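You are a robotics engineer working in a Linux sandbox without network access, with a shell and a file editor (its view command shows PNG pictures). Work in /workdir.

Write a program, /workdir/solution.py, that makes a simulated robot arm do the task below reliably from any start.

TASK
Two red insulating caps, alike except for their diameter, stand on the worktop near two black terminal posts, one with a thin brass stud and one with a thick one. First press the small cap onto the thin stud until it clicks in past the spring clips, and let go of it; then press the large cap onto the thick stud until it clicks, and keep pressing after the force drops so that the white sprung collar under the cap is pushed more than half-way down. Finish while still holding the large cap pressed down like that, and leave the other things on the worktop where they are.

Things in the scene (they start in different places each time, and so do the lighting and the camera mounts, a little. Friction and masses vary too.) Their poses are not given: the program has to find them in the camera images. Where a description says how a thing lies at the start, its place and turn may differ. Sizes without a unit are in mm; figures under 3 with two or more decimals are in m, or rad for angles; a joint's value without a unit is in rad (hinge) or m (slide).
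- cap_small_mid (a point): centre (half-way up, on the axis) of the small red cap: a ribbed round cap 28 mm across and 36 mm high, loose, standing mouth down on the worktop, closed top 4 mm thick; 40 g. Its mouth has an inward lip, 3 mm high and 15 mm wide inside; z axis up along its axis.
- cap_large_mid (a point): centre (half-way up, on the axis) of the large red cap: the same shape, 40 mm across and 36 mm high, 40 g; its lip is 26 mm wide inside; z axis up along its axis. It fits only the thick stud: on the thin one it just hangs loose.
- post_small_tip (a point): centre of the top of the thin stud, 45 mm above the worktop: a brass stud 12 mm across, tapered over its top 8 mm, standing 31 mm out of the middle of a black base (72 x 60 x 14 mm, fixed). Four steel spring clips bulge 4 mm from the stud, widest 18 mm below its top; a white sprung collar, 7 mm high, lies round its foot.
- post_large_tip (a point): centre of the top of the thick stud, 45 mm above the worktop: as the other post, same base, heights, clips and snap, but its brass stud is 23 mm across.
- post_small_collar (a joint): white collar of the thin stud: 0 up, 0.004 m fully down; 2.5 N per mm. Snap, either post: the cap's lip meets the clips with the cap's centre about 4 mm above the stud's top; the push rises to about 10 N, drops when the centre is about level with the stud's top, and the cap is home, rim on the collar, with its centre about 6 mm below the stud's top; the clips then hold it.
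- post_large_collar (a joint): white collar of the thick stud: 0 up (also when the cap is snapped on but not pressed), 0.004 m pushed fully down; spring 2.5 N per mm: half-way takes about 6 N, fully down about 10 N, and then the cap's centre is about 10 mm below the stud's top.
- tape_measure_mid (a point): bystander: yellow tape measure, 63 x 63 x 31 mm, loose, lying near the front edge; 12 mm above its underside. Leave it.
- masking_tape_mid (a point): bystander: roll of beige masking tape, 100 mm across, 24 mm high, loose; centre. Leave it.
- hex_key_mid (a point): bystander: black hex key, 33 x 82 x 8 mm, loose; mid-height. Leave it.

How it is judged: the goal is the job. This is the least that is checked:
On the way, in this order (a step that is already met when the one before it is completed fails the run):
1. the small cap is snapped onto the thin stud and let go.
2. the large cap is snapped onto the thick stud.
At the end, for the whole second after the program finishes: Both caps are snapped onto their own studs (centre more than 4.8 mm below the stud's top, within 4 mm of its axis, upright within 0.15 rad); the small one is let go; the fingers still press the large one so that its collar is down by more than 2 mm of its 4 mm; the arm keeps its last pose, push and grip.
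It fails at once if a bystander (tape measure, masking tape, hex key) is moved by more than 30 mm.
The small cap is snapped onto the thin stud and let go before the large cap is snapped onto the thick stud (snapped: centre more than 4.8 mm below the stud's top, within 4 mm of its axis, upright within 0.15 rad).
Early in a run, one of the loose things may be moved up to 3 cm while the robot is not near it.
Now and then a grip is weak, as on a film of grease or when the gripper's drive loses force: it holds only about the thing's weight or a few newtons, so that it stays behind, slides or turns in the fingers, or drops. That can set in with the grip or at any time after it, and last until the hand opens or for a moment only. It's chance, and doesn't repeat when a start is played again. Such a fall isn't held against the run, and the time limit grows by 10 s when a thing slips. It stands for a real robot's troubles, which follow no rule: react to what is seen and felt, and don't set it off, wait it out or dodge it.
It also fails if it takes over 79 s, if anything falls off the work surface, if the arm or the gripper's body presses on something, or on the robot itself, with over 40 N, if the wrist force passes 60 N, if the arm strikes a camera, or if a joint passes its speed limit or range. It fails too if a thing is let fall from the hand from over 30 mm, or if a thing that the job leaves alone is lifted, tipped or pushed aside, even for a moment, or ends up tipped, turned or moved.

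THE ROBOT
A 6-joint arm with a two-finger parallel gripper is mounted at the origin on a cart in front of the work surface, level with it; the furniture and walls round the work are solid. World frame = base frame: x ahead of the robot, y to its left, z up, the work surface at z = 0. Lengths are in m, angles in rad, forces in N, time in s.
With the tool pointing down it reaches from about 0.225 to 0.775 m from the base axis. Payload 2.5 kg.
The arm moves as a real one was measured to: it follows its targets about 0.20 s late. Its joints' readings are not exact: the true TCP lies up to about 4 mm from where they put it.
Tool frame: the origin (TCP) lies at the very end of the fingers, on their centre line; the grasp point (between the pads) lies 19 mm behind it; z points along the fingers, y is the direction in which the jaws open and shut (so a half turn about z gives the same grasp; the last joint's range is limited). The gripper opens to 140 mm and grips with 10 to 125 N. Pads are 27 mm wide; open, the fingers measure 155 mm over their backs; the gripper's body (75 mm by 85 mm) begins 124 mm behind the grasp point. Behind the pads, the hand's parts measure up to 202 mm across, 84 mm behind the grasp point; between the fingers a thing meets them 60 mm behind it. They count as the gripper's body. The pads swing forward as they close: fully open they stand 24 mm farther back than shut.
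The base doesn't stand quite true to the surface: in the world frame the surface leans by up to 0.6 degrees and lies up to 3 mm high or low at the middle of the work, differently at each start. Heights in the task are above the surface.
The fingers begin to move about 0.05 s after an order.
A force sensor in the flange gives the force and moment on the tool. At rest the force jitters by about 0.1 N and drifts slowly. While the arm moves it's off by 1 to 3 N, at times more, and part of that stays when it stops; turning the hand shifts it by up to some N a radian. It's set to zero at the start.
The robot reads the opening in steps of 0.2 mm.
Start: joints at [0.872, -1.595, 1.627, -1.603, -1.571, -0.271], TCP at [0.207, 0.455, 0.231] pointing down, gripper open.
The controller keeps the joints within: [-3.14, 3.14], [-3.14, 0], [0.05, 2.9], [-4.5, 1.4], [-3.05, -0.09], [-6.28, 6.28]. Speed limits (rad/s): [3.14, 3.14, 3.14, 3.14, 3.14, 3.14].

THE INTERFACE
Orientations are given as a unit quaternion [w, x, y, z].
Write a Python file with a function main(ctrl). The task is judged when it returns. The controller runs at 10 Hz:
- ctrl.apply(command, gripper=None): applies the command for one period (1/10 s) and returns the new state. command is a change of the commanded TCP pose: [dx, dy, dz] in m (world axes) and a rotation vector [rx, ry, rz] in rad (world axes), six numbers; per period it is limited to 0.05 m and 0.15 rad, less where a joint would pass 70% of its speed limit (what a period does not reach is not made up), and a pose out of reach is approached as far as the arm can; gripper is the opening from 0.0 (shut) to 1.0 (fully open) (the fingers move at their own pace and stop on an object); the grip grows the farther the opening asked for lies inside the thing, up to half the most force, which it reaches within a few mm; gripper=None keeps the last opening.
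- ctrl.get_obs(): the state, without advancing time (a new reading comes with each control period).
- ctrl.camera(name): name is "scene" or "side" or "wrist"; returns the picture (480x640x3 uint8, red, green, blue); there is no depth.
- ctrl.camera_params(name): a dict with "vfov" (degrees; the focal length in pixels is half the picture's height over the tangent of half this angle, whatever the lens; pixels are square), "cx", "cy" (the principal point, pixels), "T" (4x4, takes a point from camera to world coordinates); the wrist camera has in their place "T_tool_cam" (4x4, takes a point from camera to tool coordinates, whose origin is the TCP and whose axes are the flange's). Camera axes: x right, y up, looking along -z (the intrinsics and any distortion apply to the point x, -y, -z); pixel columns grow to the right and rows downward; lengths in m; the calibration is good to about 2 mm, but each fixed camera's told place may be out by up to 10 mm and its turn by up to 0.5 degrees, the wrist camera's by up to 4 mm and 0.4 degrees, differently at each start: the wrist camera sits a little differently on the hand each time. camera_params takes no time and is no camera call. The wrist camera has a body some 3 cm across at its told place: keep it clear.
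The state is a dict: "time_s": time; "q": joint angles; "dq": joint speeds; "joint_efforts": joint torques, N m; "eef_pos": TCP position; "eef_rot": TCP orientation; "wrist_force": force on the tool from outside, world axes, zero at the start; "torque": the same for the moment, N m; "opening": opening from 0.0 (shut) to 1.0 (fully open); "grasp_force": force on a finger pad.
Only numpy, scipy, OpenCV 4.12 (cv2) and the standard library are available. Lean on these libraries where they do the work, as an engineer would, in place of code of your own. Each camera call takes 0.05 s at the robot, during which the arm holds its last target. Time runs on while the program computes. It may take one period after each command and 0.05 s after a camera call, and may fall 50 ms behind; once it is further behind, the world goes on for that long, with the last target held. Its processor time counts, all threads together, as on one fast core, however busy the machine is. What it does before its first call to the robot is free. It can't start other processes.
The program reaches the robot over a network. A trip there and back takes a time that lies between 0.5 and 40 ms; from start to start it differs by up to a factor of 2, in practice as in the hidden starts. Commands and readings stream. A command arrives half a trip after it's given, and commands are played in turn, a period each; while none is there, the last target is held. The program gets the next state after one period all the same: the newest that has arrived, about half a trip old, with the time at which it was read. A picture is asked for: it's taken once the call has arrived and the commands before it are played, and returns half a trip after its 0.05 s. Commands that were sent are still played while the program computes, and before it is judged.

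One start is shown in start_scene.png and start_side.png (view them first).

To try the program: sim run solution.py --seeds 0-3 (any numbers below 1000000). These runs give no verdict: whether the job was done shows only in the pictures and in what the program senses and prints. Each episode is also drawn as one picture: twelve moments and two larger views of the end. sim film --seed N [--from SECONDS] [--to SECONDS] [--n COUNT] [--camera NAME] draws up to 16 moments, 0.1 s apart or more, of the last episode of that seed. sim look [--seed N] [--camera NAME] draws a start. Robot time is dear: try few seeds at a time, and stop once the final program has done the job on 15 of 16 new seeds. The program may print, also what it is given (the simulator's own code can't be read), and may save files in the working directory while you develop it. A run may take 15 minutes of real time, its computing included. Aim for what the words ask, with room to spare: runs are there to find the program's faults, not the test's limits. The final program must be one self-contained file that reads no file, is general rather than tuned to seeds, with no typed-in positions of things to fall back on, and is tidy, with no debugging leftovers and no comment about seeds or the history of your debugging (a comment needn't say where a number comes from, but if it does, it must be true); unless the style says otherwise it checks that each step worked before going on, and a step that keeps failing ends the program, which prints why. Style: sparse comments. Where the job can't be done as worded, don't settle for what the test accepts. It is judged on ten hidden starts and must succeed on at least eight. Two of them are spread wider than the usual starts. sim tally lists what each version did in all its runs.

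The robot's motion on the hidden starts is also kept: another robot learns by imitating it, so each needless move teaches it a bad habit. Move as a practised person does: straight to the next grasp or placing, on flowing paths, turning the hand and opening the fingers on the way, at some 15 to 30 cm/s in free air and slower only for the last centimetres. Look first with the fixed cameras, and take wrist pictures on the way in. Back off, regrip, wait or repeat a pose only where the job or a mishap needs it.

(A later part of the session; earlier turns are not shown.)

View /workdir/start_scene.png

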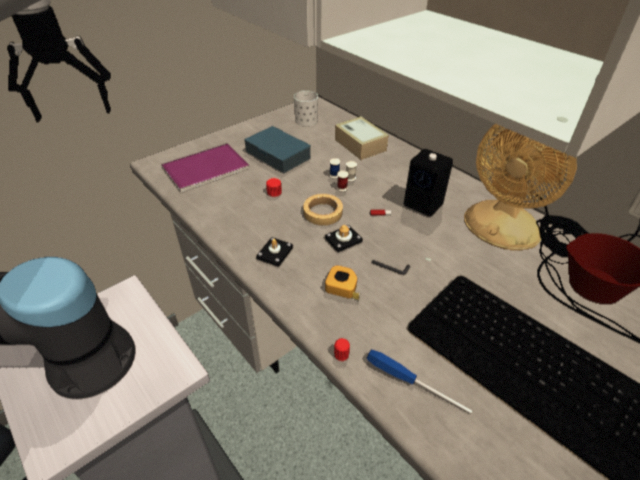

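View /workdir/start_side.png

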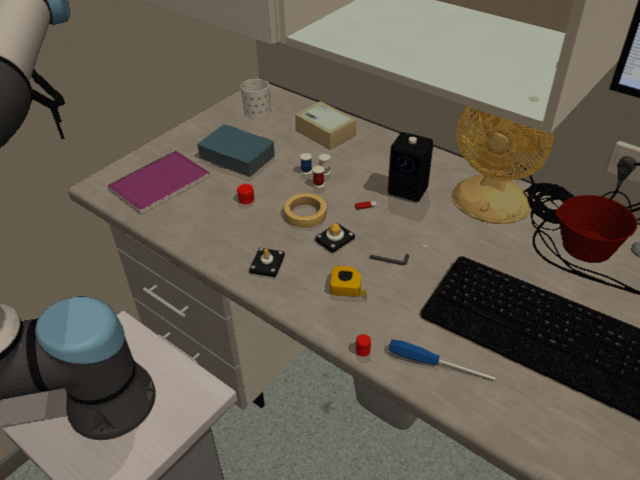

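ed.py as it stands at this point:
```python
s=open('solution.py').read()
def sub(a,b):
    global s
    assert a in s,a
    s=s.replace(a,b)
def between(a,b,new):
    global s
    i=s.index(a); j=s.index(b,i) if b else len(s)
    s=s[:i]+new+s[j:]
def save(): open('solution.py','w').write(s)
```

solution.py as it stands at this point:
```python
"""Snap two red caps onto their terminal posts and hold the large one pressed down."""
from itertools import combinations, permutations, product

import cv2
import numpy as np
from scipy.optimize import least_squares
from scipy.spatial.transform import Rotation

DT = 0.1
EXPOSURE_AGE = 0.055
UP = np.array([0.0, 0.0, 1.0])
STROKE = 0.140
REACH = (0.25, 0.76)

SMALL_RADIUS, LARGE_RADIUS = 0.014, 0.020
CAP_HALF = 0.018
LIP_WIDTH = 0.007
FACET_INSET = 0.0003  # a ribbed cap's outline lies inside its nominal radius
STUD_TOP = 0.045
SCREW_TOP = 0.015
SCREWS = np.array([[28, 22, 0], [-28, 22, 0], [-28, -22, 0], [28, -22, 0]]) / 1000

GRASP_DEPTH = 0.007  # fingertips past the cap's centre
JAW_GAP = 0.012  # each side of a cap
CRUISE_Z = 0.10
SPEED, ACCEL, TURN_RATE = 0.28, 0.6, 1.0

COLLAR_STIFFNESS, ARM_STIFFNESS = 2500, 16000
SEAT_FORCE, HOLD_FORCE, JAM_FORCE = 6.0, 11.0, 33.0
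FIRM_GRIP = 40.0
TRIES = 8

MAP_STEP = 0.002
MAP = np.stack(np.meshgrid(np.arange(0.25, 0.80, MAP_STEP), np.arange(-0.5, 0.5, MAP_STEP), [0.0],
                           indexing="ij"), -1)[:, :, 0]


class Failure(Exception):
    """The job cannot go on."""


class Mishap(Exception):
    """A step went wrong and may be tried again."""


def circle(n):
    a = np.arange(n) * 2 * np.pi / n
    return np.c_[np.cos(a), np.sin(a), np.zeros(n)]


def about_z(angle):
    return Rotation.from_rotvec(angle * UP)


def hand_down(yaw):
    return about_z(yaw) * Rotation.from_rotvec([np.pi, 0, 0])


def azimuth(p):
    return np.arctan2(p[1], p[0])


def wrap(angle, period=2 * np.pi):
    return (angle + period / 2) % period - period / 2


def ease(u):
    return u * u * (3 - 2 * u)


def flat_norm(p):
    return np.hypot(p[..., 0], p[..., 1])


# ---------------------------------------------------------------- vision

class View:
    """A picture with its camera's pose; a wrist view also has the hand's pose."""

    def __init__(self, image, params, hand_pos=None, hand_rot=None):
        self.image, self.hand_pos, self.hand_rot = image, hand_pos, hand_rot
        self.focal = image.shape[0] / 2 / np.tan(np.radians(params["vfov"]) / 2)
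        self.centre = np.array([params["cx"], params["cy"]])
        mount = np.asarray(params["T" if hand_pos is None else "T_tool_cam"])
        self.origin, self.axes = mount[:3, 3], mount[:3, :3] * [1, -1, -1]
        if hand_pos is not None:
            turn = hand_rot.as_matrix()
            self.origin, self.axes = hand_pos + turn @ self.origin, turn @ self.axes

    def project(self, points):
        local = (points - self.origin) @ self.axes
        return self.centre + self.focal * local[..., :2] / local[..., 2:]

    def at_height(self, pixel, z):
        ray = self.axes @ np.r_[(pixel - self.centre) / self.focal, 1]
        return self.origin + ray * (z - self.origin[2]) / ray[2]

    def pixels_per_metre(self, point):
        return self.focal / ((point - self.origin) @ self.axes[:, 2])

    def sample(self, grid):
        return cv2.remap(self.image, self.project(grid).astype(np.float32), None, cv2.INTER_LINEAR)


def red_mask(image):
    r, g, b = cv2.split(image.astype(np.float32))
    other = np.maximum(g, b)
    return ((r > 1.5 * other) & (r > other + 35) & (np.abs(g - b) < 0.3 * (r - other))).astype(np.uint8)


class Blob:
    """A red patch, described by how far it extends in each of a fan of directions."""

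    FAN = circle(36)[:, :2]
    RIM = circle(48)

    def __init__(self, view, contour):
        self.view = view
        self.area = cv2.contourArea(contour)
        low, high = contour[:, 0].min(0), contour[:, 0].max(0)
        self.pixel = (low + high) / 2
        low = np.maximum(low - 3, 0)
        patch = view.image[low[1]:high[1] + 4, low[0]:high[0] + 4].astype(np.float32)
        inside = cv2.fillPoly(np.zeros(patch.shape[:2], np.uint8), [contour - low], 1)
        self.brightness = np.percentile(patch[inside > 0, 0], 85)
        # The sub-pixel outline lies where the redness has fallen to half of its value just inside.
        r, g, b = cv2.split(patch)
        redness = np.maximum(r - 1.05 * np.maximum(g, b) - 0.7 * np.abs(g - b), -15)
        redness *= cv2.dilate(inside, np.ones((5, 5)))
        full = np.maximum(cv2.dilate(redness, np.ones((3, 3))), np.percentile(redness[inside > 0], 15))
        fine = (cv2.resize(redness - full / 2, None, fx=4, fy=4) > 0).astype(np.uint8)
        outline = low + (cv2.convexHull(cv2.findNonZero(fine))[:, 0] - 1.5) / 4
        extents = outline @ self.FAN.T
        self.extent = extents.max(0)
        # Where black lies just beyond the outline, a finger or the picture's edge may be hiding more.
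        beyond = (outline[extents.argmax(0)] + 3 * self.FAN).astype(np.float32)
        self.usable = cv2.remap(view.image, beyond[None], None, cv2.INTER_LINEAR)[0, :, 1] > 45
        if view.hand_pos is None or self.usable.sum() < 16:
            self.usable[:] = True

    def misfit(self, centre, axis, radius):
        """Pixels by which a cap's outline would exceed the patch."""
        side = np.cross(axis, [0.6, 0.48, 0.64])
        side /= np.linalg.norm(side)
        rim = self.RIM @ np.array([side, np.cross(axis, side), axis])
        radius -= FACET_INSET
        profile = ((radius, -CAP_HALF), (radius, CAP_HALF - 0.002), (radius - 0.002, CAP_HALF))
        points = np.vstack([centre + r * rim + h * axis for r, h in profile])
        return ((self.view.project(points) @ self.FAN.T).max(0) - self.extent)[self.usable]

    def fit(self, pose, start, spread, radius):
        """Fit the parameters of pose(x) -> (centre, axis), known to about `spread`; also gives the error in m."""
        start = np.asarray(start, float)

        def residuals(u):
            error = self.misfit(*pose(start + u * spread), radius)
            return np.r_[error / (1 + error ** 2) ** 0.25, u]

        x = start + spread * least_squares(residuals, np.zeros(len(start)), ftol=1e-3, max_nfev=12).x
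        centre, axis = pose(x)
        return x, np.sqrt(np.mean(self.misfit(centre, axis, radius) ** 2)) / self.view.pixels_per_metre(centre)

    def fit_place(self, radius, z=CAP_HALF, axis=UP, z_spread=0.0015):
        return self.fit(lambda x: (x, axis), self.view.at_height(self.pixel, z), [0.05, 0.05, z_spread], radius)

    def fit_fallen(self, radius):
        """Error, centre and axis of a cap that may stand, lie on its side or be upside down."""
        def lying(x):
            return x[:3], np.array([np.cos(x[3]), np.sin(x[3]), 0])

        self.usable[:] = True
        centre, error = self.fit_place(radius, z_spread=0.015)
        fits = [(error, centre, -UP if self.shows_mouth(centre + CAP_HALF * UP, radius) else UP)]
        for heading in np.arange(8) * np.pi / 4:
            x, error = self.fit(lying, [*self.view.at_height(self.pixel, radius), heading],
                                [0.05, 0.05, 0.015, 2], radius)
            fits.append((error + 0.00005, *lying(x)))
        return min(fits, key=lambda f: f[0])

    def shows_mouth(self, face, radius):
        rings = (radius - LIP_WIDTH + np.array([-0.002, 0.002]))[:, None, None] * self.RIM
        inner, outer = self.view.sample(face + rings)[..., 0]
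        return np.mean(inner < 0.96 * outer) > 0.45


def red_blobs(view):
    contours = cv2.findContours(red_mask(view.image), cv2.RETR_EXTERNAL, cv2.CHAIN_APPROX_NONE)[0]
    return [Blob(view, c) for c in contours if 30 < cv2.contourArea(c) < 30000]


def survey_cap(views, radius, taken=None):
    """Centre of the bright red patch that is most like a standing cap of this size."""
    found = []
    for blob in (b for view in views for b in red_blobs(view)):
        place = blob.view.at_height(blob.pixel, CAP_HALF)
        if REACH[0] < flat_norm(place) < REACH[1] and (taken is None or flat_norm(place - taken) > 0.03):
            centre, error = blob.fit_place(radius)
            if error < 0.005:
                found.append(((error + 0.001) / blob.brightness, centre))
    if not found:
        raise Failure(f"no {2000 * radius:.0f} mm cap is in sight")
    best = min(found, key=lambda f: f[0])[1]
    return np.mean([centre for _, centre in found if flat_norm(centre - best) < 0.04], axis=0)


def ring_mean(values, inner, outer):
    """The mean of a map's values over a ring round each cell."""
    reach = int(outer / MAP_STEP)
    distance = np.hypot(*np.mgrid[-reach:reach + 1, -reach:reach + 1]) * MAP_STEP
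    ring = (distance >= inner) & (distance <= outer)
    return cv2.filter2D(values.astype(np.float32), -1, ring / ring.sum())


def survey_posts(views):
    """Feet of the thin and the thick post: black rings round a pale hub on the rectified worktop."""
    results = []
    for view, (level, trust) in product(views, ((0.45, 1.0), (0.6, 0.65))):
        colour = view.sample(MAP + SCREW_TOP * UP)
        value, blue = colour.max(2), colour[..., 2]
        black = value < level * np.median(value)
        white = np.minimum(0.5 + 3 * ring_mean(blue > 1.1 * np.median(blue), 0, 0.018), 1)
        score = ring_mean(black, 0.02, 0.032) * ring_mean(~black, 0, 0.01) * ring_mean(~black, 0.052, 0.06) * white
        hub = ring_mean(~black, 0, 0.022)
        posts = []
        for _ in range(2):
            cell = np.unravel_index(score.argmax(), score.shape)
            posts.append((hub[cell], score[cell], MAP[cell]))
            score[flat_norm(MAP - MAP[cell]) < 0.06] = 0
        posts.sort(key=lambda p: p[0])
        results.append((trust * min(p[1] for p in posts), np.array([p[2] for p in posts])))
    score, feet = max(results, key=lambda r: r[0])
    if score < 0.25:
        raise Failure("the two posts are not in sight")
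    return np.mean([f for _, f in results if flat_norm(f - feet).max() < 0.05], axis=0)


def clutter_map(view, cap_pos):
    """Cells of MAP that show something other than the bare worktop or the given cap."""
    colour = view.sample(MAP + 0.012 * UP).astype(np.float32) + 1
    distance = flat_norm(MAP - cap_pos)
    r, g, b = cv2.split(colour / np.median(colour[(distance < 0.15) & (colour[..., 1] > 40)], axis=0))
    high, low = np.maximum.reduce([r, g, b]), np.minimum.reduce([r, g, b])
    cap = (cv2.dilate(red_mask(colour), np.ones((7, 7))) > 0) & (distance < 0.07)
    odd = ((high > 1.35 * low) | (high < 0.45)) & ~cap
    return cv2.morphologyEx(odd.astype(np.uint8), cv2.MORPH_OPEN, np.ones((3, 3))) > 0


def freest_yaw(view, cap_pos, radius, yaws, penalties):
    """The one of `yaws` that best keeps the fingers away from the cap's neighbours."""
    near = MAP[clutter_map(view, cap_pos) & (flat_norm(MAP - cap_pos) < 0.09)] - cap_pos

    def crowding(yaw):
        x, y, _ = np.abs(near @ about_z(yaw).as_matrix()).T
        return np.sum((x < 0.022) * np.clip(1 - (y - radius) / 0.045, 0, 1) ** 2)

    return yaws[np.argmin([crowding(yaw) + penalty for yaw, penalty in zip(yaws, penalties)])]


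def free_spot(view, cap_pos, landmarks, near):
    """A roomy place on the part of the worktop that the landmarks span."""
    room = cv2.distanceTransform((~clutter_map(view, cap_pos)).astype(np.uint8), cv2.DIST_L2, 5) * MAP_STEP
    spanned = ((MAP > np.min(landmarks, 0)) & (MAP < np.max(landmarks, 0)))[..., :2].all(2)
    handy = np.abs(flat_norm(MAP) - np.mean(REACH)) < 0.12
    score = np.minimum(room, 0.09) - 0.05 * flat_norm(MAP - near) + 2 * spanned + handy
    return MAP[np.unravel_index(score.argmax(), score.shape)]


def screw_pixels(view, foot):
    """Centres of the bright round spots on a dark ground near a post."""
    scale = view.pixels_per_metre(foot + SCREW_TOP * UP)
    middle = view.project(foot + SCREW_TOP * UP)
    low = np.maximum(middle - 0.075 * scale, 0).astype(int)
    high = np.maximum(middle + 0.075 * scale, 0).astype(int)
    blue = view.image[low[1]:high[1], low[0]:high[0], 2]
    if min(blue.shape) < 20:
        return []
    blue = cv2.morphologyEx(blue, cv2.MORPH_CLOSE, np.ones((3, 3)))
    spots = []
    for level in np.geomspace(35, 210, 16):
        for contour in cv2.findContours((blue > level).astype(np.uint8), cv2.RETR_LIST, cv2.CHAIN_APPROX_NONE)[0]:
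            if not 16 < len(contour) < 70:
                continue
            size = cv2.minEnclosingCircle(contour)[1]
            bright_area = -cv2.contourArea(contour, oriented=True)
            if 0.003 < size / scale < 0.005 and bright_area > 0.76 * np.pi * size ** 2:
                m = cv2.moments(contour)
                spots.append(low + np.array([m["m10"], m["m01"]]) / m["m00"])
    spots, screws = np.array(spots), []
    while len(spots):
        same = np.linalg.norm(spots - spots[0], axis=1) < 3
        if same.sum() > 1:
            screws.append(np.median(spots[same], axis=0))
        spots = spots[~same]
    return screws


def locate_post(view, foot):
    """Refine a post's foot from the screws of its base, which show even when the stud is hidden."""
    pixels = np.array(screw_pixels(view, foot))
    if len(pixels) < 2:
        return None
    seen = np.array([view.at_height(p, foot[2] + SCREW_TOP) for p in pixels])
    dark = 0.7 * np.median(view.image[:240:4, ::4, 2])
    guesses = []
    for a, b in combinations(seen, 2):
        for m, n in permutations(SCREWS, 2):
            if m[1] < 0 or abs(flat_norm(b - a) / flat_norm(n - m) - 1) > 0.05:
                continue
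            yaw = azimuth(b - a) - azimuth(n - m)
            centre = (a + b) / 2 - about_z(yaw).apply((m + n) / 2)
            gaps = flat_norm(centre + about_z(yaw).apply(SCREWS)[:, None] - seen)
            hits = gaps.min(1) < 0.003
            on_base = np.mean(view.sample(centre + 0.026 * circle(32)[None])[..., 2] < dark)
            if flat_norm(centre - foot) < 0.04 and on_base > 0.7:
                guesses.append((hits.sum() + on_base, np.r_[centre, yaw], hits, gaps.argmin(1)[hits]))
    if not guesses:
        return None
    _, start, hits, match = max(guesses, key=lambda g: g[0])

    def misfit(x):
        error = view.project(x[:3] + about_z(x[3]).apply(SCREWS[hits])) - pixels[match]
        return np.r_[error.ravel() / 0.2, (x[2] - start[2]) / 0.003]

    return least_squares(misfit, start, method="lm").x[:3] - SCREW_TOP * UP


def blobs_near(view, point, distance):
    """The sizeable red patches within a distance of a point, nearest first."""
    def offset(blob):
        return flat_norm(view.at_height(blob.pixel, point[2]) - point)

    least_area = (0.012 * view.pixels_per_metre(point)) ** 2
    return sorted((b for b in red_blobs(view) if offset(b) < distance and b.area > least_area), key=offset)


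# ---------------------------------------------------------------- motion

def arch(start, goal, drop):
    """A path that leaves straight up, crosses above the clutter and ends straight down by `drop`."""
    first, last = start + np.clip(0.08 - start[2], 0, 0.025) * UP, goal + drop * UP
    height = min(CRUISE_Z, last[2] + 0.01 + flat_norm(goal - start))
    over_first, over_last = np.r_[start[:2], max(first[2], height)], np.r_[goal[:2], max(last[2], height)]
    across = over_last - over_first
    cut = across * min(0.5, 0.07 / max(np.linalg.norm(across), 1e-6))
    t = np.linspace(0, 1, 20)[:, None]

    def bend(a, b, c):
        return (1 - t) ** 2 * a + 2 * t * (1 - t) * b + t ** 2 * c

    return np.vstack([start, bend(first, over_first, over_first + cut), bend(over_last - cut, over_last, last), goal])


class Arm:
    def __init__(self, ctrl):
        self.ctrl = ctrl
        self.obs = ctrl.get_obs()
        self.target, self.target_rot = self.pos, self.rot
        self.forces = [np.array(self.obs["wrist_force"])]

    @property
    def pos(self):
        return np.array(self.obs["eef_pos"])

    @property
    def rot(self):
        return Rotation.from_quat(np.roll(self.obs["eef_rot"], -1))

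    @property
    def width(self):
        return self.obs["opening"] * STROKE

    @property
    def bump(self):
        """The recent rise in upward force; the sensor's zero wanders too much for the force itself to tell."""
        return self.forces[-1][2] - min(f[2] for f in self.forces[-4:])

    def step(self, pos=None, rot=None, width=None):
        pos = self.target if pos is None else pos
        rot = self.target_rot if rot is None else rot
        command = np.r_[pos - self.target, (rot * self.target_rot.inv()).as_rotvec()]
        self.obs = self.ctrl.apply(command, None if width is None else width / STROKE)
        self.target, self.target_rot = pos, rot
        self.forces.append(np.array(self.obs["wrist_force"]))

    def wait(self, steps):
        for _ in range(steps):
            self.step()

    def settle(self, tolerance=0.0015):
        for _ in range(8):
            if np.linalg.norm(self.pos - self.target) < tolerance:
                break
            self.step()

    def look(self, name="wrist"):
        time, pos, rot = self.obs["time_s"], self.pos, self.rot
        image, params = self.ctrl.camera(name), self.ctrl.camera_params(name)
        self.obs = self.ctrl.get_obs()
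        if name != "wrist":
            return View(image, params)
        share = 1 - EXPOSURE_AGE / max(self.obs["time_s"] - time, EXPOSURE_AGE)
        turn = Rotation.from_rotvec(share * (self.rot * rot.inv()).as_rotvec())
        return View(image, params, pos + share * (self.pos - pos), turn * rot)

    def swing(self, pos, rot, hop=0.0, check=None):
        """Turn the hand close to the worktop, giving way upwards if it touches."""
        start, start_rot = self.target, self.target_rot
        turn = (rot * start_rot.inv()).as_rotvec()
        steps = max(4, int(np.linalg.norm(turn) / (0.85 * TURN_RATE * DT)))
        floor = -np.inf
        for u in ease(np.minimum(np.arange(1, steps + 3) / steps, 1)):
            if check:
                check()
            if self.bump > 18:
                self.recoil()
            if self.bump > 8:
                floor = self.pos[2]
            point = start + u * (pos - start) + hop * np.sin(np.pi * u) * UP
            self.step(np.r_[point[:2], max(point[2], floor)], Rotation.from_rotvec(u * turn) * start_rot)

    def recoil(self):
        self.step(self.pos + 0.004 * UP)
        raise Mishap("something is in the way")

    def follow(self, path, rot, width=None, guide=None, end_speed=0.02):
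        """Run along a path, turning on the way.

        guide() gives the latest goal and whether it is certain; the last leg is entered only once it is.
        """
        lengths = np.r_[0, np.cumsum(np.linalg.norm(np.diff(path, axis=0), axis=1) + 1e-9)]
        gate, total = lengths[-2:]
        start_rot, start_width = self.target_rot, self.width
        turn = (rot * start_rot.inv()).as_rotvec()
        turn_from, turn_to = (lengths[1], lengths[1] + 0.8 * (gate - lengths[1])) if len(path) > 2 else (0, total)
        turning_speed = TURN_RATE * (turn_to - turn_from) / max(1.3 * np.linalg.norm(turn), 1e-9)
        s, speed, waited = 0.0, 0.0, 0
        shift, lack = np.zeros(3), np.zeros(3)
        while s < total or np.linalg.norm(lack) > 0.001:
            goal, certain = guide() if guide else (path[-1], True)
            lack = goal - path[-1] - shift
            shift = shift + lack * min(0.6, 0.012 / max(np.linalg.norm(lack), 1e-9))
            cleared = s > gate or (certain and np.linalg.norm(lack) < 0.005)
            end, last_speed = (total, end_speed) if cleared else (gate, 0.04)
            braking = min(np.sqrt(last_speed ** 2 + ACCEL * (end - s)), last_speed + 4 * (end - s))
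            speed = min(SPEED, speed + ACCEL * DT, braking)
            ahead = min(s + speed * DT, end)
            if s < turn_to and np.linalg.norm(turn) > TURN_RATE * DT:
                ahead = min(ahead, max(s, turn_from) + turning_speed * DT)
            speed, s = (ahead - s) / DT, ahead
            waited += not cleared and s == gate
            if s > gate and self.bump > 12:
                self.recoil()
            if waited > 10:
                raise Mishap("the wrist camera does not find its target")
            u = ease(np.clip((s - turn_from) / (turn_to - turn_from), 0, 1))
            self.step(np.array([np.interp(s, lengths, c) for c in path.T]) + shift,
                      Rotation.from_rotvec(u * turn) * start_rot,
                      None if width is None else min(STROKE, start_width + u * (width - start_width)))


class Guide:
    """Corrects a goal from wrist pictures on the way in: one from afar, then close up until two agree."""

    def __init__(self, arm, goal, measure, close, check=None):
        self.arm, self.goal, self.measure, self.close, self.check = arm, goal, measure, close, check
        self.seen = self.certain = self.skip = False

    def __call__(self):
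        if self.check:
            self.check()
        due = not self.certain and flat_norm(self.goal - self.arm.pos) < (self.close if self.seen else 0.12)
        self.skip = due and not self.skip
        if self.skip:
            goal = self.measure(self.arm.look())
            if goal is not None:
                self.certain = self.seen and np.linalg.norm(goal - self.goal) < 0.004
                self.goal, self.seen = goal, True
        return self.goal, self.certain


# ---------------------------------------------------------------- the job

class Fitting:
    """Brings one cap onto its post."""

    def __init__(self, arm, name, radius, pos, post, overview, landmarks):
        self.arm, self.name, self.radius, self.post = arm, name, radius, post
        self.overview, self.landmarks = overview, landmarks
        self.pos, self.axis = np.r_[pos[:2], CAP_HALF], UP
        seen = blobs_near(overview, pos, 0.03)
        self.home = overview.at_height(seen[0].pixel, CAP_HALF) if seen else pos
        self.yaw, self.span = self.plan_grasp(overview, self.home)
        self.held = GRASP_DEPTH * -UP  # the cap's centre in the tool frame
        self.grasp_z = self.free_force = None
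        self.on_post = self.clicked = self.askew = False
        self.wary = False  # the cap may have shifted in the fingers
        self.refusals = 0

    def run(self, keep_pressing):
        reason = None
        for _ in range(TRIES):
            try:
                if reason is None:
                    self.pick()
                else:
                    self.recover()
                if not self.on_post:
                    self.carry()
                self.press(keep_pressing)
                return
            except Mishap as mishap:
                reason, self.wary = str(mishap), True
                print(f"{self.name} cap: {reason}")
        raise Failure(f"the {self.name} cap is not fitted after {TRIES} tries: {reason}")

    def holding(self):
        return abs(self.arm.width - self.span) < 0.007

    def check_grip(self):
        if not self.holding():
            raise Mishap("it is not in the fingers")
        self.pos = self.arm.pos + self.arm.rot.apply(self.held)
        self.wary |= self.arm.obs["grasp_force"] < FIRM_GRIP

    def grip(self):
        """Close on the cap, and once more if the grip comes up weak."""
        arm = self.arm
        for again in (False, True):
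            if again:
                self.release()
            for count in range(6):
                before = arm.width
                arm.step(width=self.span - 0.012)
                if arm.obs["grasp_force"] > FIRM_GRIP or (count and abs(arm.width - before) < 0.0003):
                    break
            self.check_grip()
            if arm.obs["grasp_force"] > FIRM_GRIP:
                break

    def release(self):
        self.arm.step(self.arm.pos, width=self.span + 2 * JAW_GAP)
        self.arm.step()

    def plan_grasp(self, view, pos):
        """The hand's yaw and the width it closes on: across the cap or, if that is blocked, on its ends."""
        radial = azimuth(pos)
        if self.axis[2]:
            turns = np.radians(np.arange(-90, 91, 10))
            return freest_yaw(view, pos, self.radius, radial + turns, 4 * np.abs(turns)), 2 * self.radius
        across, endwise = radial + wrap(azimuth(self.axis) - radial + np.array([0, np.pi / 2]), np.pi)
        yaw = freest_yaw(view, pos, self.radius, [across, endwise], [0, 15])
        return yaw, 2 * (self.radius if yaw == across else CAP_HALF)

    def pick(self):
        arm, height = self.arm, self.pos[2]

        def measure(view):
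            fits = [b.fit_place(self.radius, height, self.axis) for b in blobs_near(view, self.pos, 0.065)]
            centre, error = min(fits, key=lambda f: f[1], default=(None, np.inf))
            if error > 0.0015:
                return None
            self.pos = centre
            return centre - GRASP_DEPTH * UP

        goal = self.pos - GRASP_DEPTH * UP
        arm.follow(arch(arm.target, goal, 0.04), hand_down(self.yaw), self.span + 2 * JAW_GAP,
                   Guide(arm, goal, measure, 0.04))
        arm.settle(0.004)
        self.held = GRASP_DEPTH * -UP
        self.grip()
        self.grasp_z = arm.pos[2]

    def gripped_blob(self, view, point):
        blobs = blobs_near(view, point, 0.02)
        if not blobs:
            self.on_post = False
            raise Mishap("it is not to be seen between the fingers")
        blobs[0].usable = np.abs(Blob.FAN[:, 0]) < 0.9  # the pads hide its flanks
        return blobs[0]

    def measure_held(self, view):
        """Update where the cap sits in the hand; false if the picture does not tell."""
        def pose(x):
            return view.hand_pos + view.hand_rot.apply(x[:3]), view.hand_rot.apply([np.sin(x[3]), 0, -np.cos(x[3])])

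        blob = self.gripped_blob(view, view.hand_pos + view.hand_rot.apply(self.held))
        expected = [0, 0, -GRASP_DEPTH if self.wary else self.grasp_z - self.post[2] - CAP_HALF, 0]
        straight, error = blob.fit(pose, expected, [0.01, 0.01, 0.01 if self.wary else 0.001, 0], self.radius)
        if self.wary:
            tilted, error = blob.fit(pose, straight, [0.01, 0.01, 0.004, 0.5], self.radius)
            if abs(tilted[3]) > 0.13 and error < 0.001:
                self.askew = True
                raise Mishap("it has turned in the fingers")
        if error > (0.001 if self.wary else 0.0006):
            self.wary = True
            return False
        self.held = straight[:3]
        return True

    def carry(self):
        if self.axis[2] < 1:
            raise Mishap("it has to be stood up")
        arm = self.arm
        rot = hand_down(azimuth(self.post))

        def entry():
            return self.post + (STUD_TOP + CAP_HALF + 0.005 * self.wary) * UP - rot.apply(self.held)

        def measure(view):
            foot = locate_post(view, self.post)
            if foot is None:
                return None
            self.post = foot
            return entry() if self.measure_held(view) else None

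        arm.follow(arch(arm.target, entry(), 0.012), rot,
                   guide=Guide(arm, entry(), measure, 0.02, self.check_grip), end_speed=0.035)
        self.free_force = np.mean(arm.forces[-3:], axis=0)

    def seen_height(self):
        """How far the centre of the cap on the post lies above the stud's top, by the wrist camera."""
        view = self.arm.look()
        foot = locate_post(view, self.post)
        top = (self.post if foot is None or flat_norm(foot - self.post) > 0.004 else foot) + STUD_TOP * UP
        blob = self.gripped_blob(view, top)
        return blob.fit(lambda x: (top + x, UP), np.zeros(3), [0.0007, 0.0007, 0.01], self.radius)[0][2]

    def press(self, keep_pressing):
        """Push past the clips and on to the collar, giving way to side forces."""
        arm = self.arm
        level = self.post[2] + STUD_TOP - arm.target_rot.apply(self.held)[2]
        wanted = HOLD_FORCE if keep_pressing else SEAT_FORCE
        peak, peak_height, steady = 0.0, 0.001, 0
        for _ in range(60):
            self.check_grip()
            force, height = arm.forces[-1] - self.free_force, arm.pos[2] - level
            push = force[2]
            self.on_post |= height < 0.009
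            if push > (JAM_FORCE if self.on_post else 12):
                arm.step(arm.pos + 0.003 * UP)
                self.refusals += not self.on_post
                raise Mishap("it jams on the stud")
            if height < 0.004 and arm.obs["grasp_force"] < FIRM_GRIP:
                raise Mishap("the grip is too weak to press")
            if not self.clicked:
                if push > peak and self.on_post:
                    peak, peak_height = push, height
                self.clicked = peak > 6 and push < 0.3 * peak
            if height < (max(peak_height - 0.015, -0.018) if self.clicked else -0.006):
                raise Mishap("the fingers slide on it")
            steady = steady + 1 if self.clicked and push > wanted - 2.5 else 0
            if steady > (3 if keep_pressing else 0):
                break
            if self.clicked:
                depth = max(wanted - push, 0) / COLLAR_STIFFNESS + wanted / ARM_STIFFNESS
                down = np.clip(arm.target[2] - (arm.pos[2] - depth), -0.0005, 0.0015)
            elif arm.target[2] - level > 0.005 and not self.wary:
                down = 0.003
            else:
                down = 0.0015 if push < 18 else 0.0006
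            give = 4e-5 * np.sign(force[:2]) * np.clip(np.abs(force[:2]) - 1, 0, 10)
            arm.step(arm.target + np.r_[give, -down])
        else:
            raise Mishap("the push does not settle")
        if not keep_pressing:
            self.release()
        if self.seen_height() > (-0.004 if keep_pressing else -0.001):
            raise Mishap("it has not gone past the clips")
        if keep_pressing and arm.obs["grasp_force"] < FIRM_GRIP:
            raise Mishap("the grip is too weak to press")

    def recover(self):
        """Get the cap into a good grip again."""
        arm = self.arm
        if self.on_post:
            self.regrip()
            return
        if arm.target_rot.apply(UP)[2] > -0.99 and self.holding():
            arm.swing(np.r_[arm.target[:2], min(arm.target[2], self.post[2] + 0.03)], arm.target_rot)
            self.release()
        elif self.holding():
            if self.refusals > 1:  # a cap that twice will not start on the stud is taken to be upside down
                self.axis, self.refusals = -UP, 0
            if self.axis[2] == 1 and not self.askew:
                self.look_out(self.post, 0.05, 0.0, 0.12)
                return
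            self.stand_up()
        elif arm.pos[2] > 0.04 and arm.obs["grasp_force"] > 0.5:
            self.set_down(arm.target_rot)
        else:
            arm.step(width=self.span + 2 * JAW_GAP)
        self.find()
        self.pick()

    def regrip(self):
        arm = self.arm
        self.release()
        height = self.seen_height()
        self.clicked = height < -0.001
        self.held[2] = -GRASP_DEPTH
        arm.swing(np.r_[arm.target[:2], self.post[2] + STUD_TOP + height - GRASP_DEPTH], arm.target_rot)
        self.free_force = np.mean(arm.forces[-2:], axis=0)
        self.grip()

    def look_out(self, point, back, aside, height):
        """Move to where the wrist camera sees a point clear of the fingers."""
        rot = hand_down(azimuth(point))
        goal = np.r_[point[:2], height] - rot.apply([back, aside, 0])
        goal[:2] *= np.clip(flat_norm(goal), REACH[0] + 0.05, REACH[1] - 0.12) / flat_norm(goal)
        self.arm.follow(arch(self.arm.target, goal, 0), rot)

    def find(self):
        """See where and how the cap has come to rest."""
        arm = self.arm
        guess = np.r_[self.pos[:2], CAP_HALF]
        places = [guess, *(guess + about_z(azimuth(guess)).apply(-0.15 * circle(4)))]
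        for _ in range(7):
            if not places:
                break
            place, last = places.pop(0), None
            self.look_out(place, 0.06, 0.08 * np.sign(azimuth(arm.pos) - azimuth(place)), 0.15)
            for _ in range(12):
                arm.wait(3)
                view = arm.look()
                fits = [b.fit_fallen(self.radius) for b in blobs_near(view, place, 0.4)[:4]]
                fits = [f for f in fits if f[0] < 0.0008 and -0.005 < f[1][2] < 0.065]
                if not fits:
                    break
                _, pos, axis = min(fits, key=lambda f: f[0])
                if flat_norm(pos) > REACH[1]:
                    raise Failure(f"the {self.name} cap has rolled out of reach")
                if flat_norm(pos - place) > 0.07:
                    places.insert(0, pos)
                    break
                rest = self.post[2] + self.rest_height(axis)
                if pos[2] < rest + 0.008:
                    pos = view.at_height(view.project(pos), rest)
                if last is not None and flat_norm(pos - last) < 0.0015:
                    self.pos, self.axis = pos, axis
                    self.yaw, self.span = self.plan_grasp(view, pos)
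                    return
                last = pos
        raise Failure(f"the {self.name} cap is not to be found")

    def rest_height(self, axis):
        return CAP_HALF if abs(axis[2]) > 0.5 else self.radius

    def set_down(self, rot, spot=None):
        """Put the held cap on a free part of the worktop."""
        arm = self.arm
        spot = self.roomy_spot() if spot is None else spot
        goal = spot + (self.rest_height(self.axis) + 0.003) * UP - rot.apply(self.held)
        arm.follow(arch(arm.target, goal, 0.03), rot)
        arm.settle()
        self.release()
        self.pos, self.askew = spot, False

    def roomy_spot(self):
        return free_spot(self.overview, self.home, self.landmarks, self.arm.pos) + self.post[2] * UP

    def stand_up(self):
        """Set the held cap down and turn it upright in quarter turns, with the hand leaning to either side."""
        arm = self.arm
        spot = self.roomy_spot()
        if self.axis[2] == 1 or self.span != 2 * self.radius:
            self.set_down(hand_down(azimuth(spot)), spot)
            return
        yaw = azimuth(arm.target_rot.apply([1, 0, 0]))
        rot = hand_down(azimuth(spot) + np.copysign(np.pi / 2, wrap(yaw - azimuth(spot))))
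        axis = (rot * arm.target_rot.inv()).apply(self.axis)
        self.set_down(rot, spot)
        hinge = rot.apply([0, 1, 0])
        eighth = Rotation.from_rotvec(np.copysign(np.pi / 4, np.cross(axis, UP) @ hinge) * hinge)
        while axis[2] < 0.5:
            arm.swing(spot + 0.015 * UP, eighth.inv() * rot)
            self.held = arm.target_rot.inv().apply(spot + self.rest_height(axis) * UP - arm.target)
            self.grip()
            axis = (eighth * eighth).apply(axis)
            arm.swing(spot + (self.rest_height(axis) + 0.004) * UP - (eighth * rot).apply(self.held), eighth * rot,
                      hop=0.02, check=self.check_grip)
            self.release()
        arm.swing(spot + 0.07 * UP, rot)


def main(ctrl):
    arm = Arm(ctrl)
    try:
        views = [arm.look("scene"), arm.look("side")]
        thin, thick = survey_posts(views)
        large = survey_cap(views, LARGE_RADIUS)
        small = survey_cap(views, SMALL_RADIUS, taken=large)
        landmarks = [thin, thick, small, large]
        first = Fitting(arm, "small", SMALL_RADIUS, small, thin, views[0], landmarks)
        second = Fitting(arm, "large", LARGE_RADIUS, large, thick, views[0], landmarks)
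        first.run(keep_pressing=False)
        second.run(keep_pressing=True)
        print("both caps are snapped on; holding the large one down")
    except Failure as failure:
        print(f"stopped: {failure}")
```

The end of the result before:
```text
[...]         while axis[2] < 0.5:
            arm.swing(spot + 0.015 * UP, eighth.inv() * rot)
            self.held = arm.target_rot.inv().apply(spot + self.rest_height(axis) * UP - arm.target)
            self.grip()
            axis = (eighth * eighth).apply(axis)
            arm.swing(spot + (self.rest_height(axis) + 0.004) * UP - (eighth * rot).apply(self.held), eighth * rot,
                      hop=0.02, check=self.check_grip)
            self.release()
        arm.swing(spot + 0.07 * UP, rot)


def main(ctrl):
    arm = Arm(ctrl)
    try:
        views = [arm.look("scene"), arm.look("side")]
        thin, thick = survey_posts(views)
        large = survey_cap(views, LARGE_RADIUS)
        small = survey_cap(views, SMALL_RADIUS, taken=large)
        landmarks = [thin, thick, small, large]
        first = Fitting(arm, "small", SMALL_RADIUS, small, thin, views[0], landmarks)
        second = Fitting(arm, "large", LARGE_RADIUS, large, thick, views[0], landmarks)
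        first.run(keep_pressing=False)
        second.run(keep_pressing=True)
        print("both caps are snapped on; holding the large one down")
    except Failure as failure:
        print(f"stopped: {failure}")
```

```bash
cd /workdir; python3 - <<'E'
from ed import *
sub("(lengths[1], lengths[1] + 0.8 * (gate - lengths[1])) if len(path) > 2 else (0, total)","lengths[1], lengths[1] + 0.8 * (gate - lengths[1])")
sub("for c in path.T]) + shift,","for c in path.T]) + u * shift,")
sub("self.seen = self.certain = self.skip = False","self.risen = self.seen = self.certain = self.looked = False")
sub('''        due = not self.certain and flat_norm(self.goal - self.arm.pos) < (self.close if self.seen else 0.12)
        self.skip = due and not self.skip
        if self.skip:''','''        self.risen |= self.arm.pos[2] > 0.065
        near = flat_norm(self.goal - self.arm.pos) < (self.close if self.seen else 0.12)
        self.looked = self.risen and near and not self.certain and not self.looked
        if self.looked:''')
sub('''        if self.seen_height() > (-0.004''','''        height = self.seen_height()
        if height > (-0.004''')
sub('''            raise Mishap("the grip is too weak to press")

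    def recover''','''            raise Mishap("the grip is too weak to press")
        print(f"{self.name} cap: snapped on, pressed with {push:.0f} N, {-1000 * height:.1f} mm below the stud's top")

    def recover''')
sub('''        print("both caps are snapped on; holding the large one down")\n''','')
save()
E
sim run solution.py --seeds 1000-1007 | grep -v "printed:"
```

```text
seed 1000: ran (14.31 s, 0.31 s of it while the program computed)
  peaks (forces smoothed over 0.04 s; joint_speed as a share of its limit): {'wrist_N': 17.19, 'joint_speed': 0.18}
    small cap: snapped on, pressed with 4 N, 4.2 mm below the stud's top
    large cap: snapped on, pressed with 14 N, 10.9 mm below the stud's top
seed 1001: ran (14.88 s, 0.33 s of it while the program computed)
  peaks (forces smoothed over 0.04 s; joint_speed as a share of its limit): {'wrist_N': 19.34, 'joint_speed': 0.19}
    small cap: snapped on, pressed with 4 N, 7.0 mm below the stud's top
    large cap: snapped on, pressed with 14 N, 10.9 mm below the stud's top
seed 1002: ran (16.42 s, 0.36 s of it while the program computed)
  peaks (forces smoothed over 0.04 s; joint_speed as a share of its limit): {'wrist_N': 20.13, 'joint_speed': 0.18}
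    small cap: snapped on, pressed with 4 N, 6.8 mm below the stud's top
    large cap: snapped on, pressed with 12 N, 11.0 mm below the stud's top
seed 1003: ran (20.76 s, 0.43 s of it while the program computed)
  peaks (forces smoothed over 0.04 s; joint_speed as a share of its limit): {'wrist_N': 18.16, 'joint_speed': 0.28}
    small cap: it is not in the fingers
    small cap: snapped on, pressed with 5 N, 5.6 mm below the stud's top
    large cap: snapped on, pressed with 12 N, 10.8 mm below the stud's top
seed 1004: ran (16.14 s, 0.31 s of it while the program computed)
  peaks (forces smoothed over 0.04 s; joint_speed as a share of its limit): {'wrist_N': 20.61, 'joint_speed': 0.22}
    small cap: snapped on, pressed with 4 N, 5.4 mm below the stud's top
    large cap: the grip is too weak to press
    large cap: snapped on, pressed with 11 N, 10.2 mm below the stud's top
seed 1005: ran (15.93 s, 0.31 s of it while the program computed)
  peaks (forces smoothed over 0.04 s; joint_speed as a share of its limit): {'wrist_N': 16.43, 'joint_speed': 0.21}
    small cap: snapped on, pressed with 5 N, 5.5 mm below the stud's top
    large cap: snapped on, pressed with 13 N, 10.7 mm below the stud's top
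seed 1006: ran (15.52 s, 0.33 s of it while the program computed)
  peaks (forces smoothed over 0.04 s; joint_speed as a share of its limit): {'wrist_N': 17.21, 'joint_speed': 0.21}
    small cap: snapped on, pressed with 4 N, 4.7 mm below the stud's top
    large cap: snapped on, pressed with 15 N, 9.3 mm below the stud's top
seed 1007: ran (15.71 s, 0.33 s of it while the program computed)
  peaks (forces smoothed over 0.04 s; joint_speed as a share of its limit): {'wrist_N': 15.52, 'joint_speed': 0.23}
    small cap: snapped on, pressed with 5 N, 4.4 mm below the stud's top
    large cap: snapped on, pressed with 10 N, 9.1 mm below the stud's top
seed 1000 drawn, picture: /workdir/pics/film_36_1000.png
seed 1001 drawn, picture: /workdir/pics/film_36_1001.png
seed 1002 drawn, picture: /workdir/pics/film_36_1002.png
seed 1003 drawn, picture: /workdir/pics/film_36_1003.png
seed 1004 drawn, picture: /workdir/pics/film_36_1004.png
seed 1005 drawn, picture: /workdir/pics/film_36_1005.png
seed 1006 drawn, picture: /workdir/pics/film_36_1006.png
seed 1007 drawn, picture: /workdir/pics/film_36_1007.png
8 run
```

```bash
cd /workdir; python3 mk.py; python3 - <<'E'
s=open('dev.py').read()
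s=s.replace("        second.run(keep_pressing=True)\n","""        arm.wait(10); f0=np.mean(arm.forces[-4:],0)[2]; arm.step(width=.031); arm.wait(2); first.grip(); z0=arm.pos[2]
        while arm.forces[-1][2]-f0<17:
            print('%.1f:%.1f'%((arm.pos[2]-z0)*1e3,arm.forces[-1][2]-f0),end=' '); arm.step(arm.target-.0004*UP)
""")
open('dev.py','w').write(s)
E
sim run dev.py --seeds 1000 | tee f.txt; python3 - <<'E'
import re,pickle,numpy as np
P,L=pickle.load(open('d/r%s.pkl'%re.search(r'log (\d+)',open('f.txt').read())[1],'rb'))
O=[e[1] if e[0]=='o' else e[3] for e in L];t=np.array([o['time_s'] for o in O]);p=np.array([o['eef_pos'] for o in O])
print('cm/s',(np.linalg.norm(np.diff(p,axis=0),axis=1)/np.diff(t)*100).round().astype(int)[:75])
E
```

View /workdir/pics/film_36_1003.png

```text
seed 1000: ran (11.6 s, 0.33 s of it while the program computed)
  peaks (forces smoothed over 0.04 s; joint_speed as a share of its limit): {'wrist_N': 25.69, 'joint_speed': 0.17}
  printed:
      7.3 seen_height -4.2 mm, push 0.9
    small cap: snapped on, pressed with 4 N, 4.2 mm below the stud's top
    0.0:1.1 0.0:0.7 -0.2:1.4 -0.4:2.1 -0.7:2.7 -1.1:3.3 -1.4:4.2 -1.7:4.9 -2.1:6.0 -2.4:6.8 -2.8:7.6 -3.1:8.5 -3.4:9.5 -3.7:12.6 -3.9:15.4 weak [(8.7, 39.7)] log 41768 t 10.2833
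seed 1000 drawn, picture: /workdir/pics/film_37_1000.png
1 run
cm/s [ 0  0  2  7 12 18 23 26 27 28 28 28 28 28 22 19 21 20 16 14 16 16 13 10
  6  3  1  0  0  2  7 12 18 22 24 25 26 27 28 28 28 28 28 28 28 26 20 16
 17 15 13  9  8  7  5  3  3  3  3  3  2  1  2  2  1  1  1  1  0  0  0  0
  0  0  0]
```

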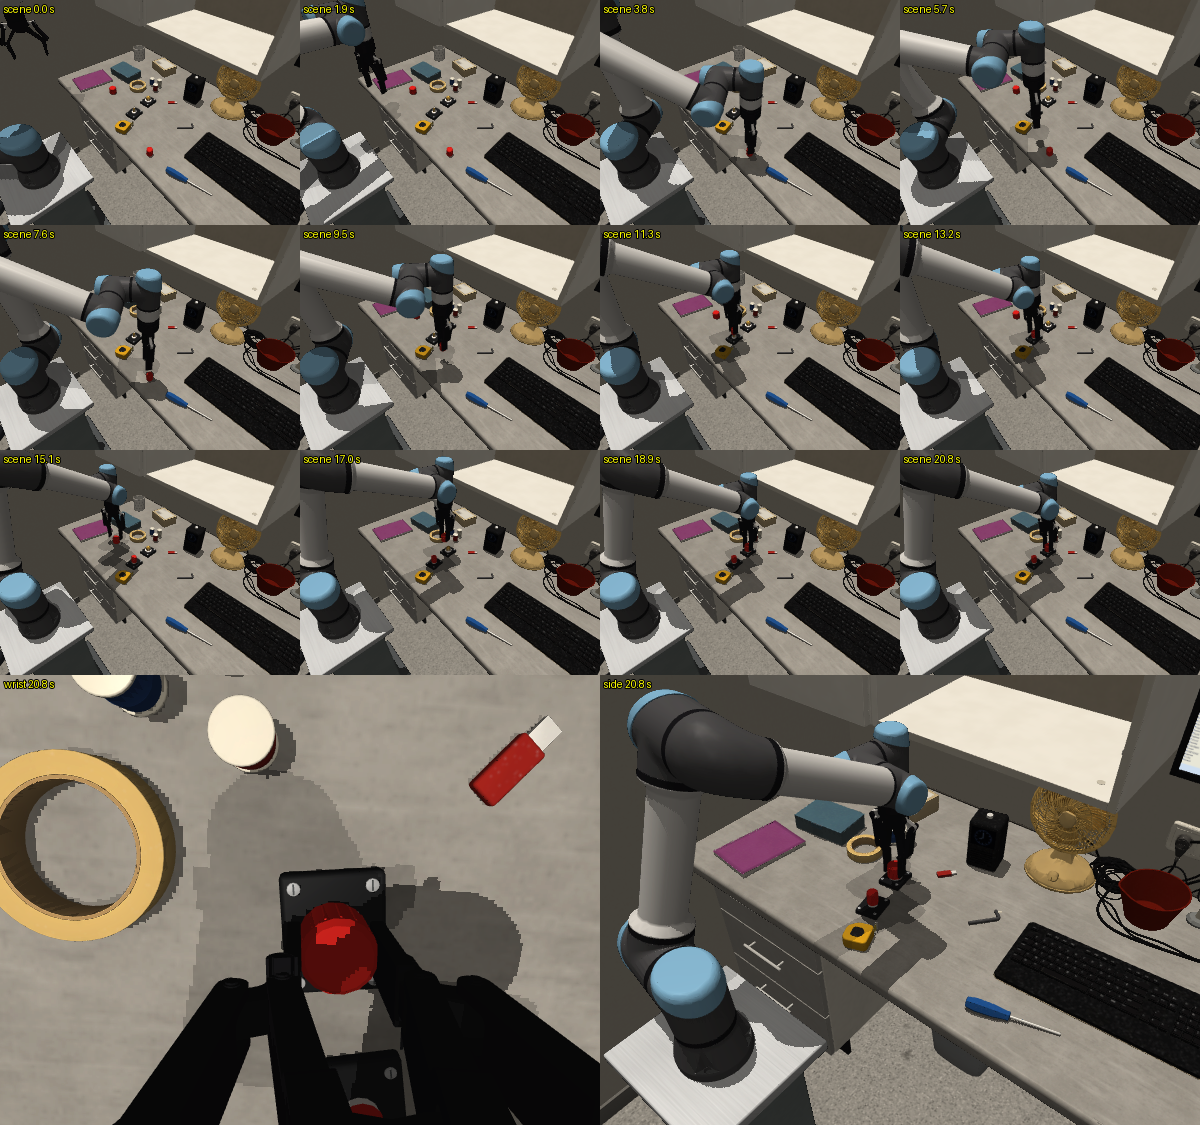

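```bash
cd /workdir; sim run solution.py --seeds 1008-1015 | grep -vE "printed:|drawn"; python3 - <<'E'
import cv2,glob,numpy as np
out=[]
for s in range(1000,1016):
    im=cv2.imread(sorted(glob.glob(f'pics/film_*_{s}.png'))[0])
    a=[cv2.resize(im[y+60:y+185,x+80:x+205],(250,250),interpolation=cv2.INTER_CUBIC) for y,x in ((0,0),(450,900))]
    out.append(cv2.putText(np.hstack(a),str(s),(3,245),0,.6,(0,255,0),2))
cv2.imwrite('m.png',np.vstack([np.hstack(out[k:k+4]) for k in range(0,16,4)]))
E
sim tally; python3 -m pyflakes solution.py 2>/dev/null; grep -n "print(" solution.py
```

View /workdir/m.png

```text
seed 1008: ran (14.88 s, 0.34 s of it while the program computed)
  peaks (forces smoothed over 0.04 s; joint_speed as a share of its limit): {'wrist_N': 16.69, 'joint_speed': 0.18}
    small cap: snapped on, pressed with 5 N, 5.1 mm below the stud's top
    large cap: snapped on, pressed with 12 N, 8.5 mm below the stud's top
seed 1009: ran (20.49 s, 0.34 s of it while the program computed)
  peaks (forces smoothed over 0.04 s; joint_speed as a share of its limit): {'wrist_N': 17.35, 'joint_speed': 0.24}
    small cap: the grip is too weak to press
    small cap: snapped on, pressed with 4 N, 5.6 mm below the stud's top
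    large cap: the grip is too weak to press
    large cap: snapped on, pressed with 13 N, 10.3 mm below the stud's top
seed 1010: ran (15.97 s, 0.31 s of it while the program computed)
  peaks (forces smoothed over 0.04 s; joint_speed as a share of its limit): {'wrist_N': 20.27, 'joint_speed': 0.21}
    small cap: snapped on, pressed with 5 N, 5.2 mm below the stud's top
    large cap: snapped on, pressed with 13 N, 9.6 mm below the stud's top
seed 1011: ran (14.91 s, 0.31 s of it while the program computed)
  peaks (forces smoothed over 0.04 s; joint_speed as a share of its limit): {'wrist_N': 18.05, 'joint_speed': 0.22}
    small cap: snapped on, pressed with 5 N, 5.8 mm below the stud's top
    large cap: snapped on, pressed with 14 N, 9.9 mm below the stud's top
seed 1012: ran (18.4 s, 0.32 s of it while the program computed)
  peaks (forces smoothed over 0.04 s; joint_speed as a share of its limit): {'wrist_N': 20.48, 'joint_speed': 0.26}
    small cap: snapped on, pressed with 4 N, 5.9 mm below the stud's top
    large cap: snapped on, pressed with 14 N, 10.3 mm below the stud's top
seed 1013: ran (13.99 s, 0.3 s of it while the program computed)
  peaks (forces smoothed over 0.04 s; joint_speed as a share of its limit): {'wrist_N': 14.77, 'joint_speed': 0.2}
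    small cap: snapped on, pressed with 4 N, 6.1 mm below the stud's top
    large cap: snapped on, pressed with 10 N, 10.7 mm below the stud's top
seed 1014: ran (16.57 s, 0.34 s of it while the program computed)
  peaks (forces smoothed over 0.04 s; joint_speed as a share of its limit): {'wrist_N': 18.77, 'joint_speed': 0.25}
    small cap: snapped on, pressed with 4 N, 5.3 mm below the stud's top
    large cap: snapped on, pressed with 14 N, 10.2 mm below the stud's top
seed 1015: ran (15.82 s, 0.34 s of it while the program computed)
  peaks (forces smoothed over 0.04 s; joint_speed as a share of its limit): {'wrist_N': 18.72, 'joint_speed': 0.29}
    small cap: snapped on, pressed with 4 N, 6.6 mm below the stud's top
    large cap: snapped on, pressed with 12 N, 9.9 mm below the stud's top
8 run
version 1, p0.py: 2 runs, on seeds 1-2; peak wrist force 0 N, highest fall 0 mm, largest shift of a thing to be left alone 0 mm
version 2, p1.py: 1 runs, on seeds 1; peak wrist force 7 N, highest fall 0 mm, largest shift of a thing to be left alone 0 mm
version 3, dev.py: 1 runs, on seeds 2; peak wrist force 27 N, highest fall 1 mm, largest shift of a thing to be left alone 0 mm
version 4, dev.py: 1 runs, on seeds 3; peak wrist force 28 N, highest fall 0 mm, largest shift of a thing to be left alone 0 mm
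version 5, dev.py: 6 runs, on seeds 4-9; peak wrist force 20 N, highest fall 0 mm, largest shift of a thing to be left alone 0 mm
version 6, dev.py: 4 runs, on seeds 5-8; peak wrist force 17 N, highest fall 55 mm, largest shift of a thing to be left alone 0 mm
version 7, dev.py: 3 runs, on seeds 6-8; peak wrist force 62 N, highest fall 58 mm, largest shift of a thing to be left alone 0 mm
version 8, dev.py: 3 runs, on seeds 7-9; peak wrist force 19 N, highest fall 55 mm, largest shift of a thing to be left alone 0 mm
version 9, dev.py: 3 runs, on seeds 5,7-8; peak wrist force 20 N, highest fall 0 mm, largest shift of a thing to be left alone 0 mm
version 10, dev.py: 4 runs, on seeds 117-118,122,133; peak wrist force 19 N, highest fall 0 mm, largest shift of a thing to be left alone 0 mm
version 11, solution.py as it stands: 16 runs, on seeds 1000-1015; peak wrist force 21 N, highest fall 0 mm, largest shift of a thing to be left alone 0 mm
version 12, dev.py: 1 runs, on seeds 1000; peak wrist force 26 N, highest fall 0 mm, largest shift of a thing to be left alone 0 mm
514:                print(f"{self.name} cap: {reason}")
673:        print(f"{self.name} cap: snapped on, pressed with {push:.0f} N, {-1000 * height:.1f} mm below the stud's top")
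801:        print(f"stopped: {failure}")
```

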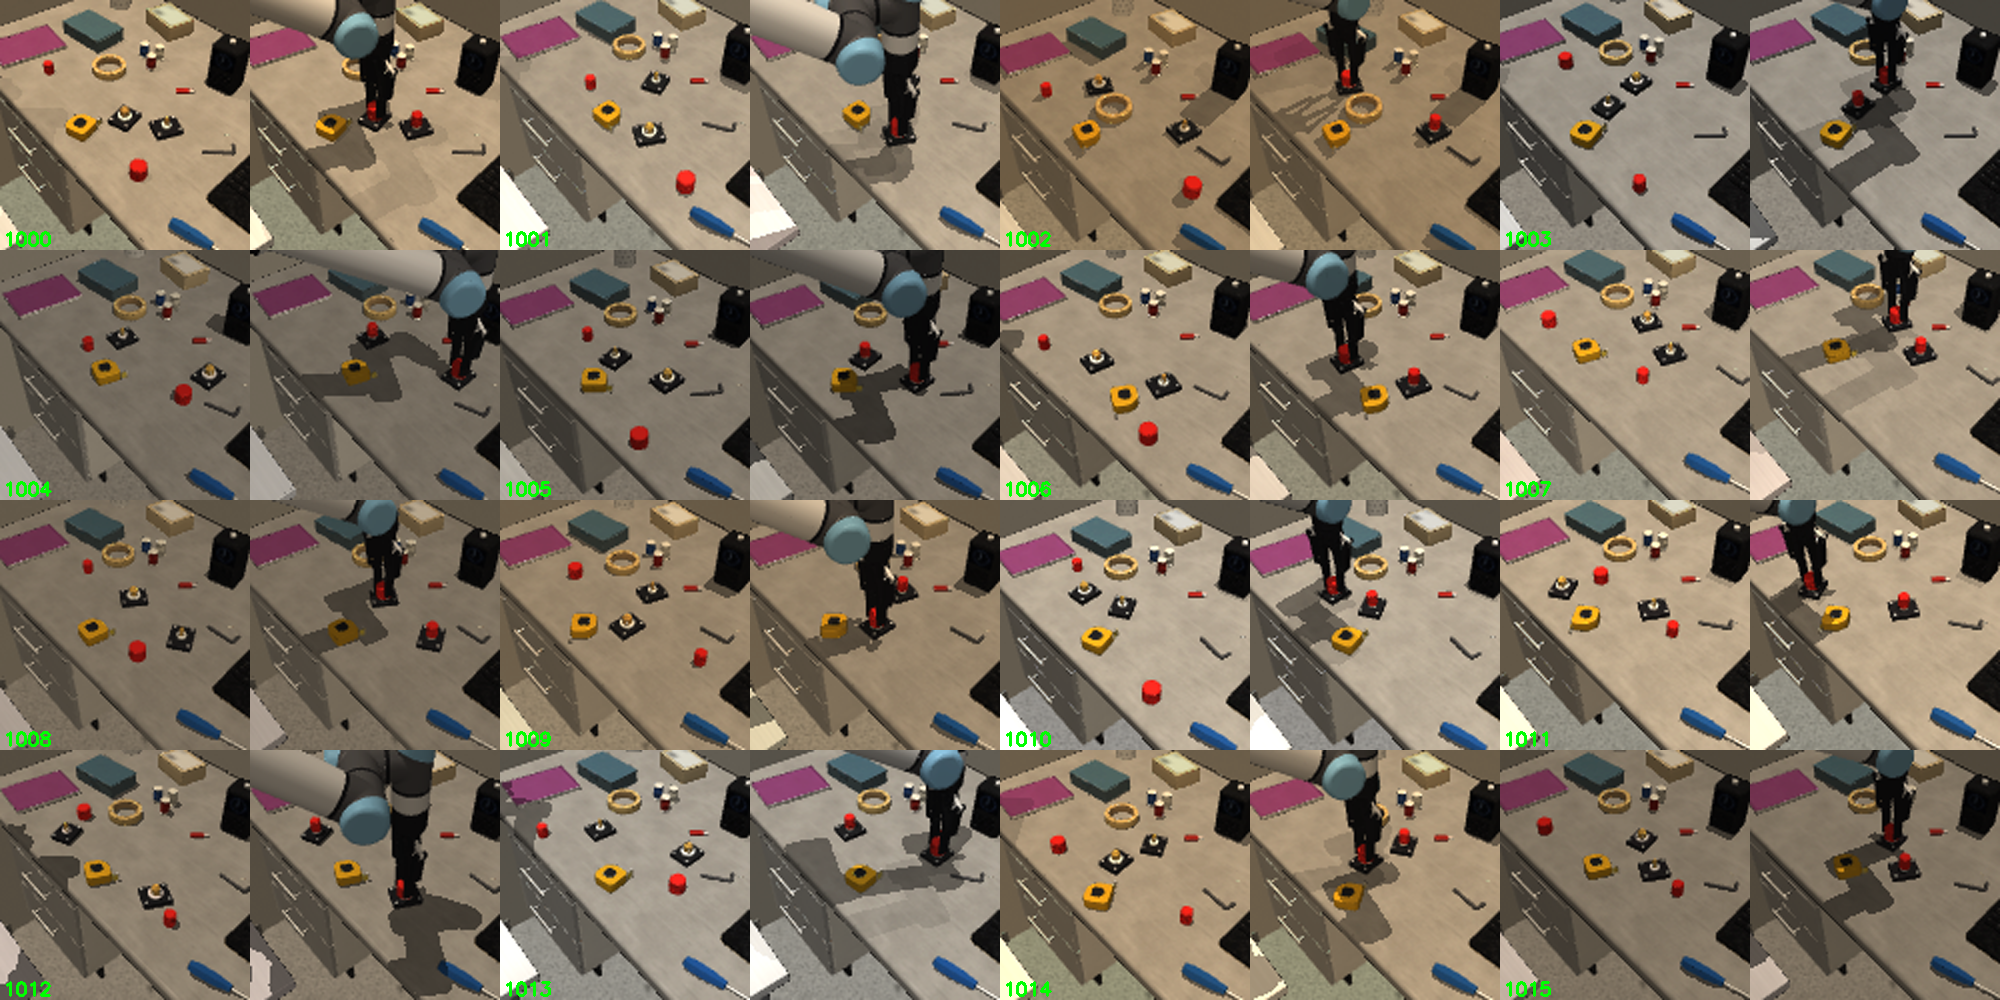

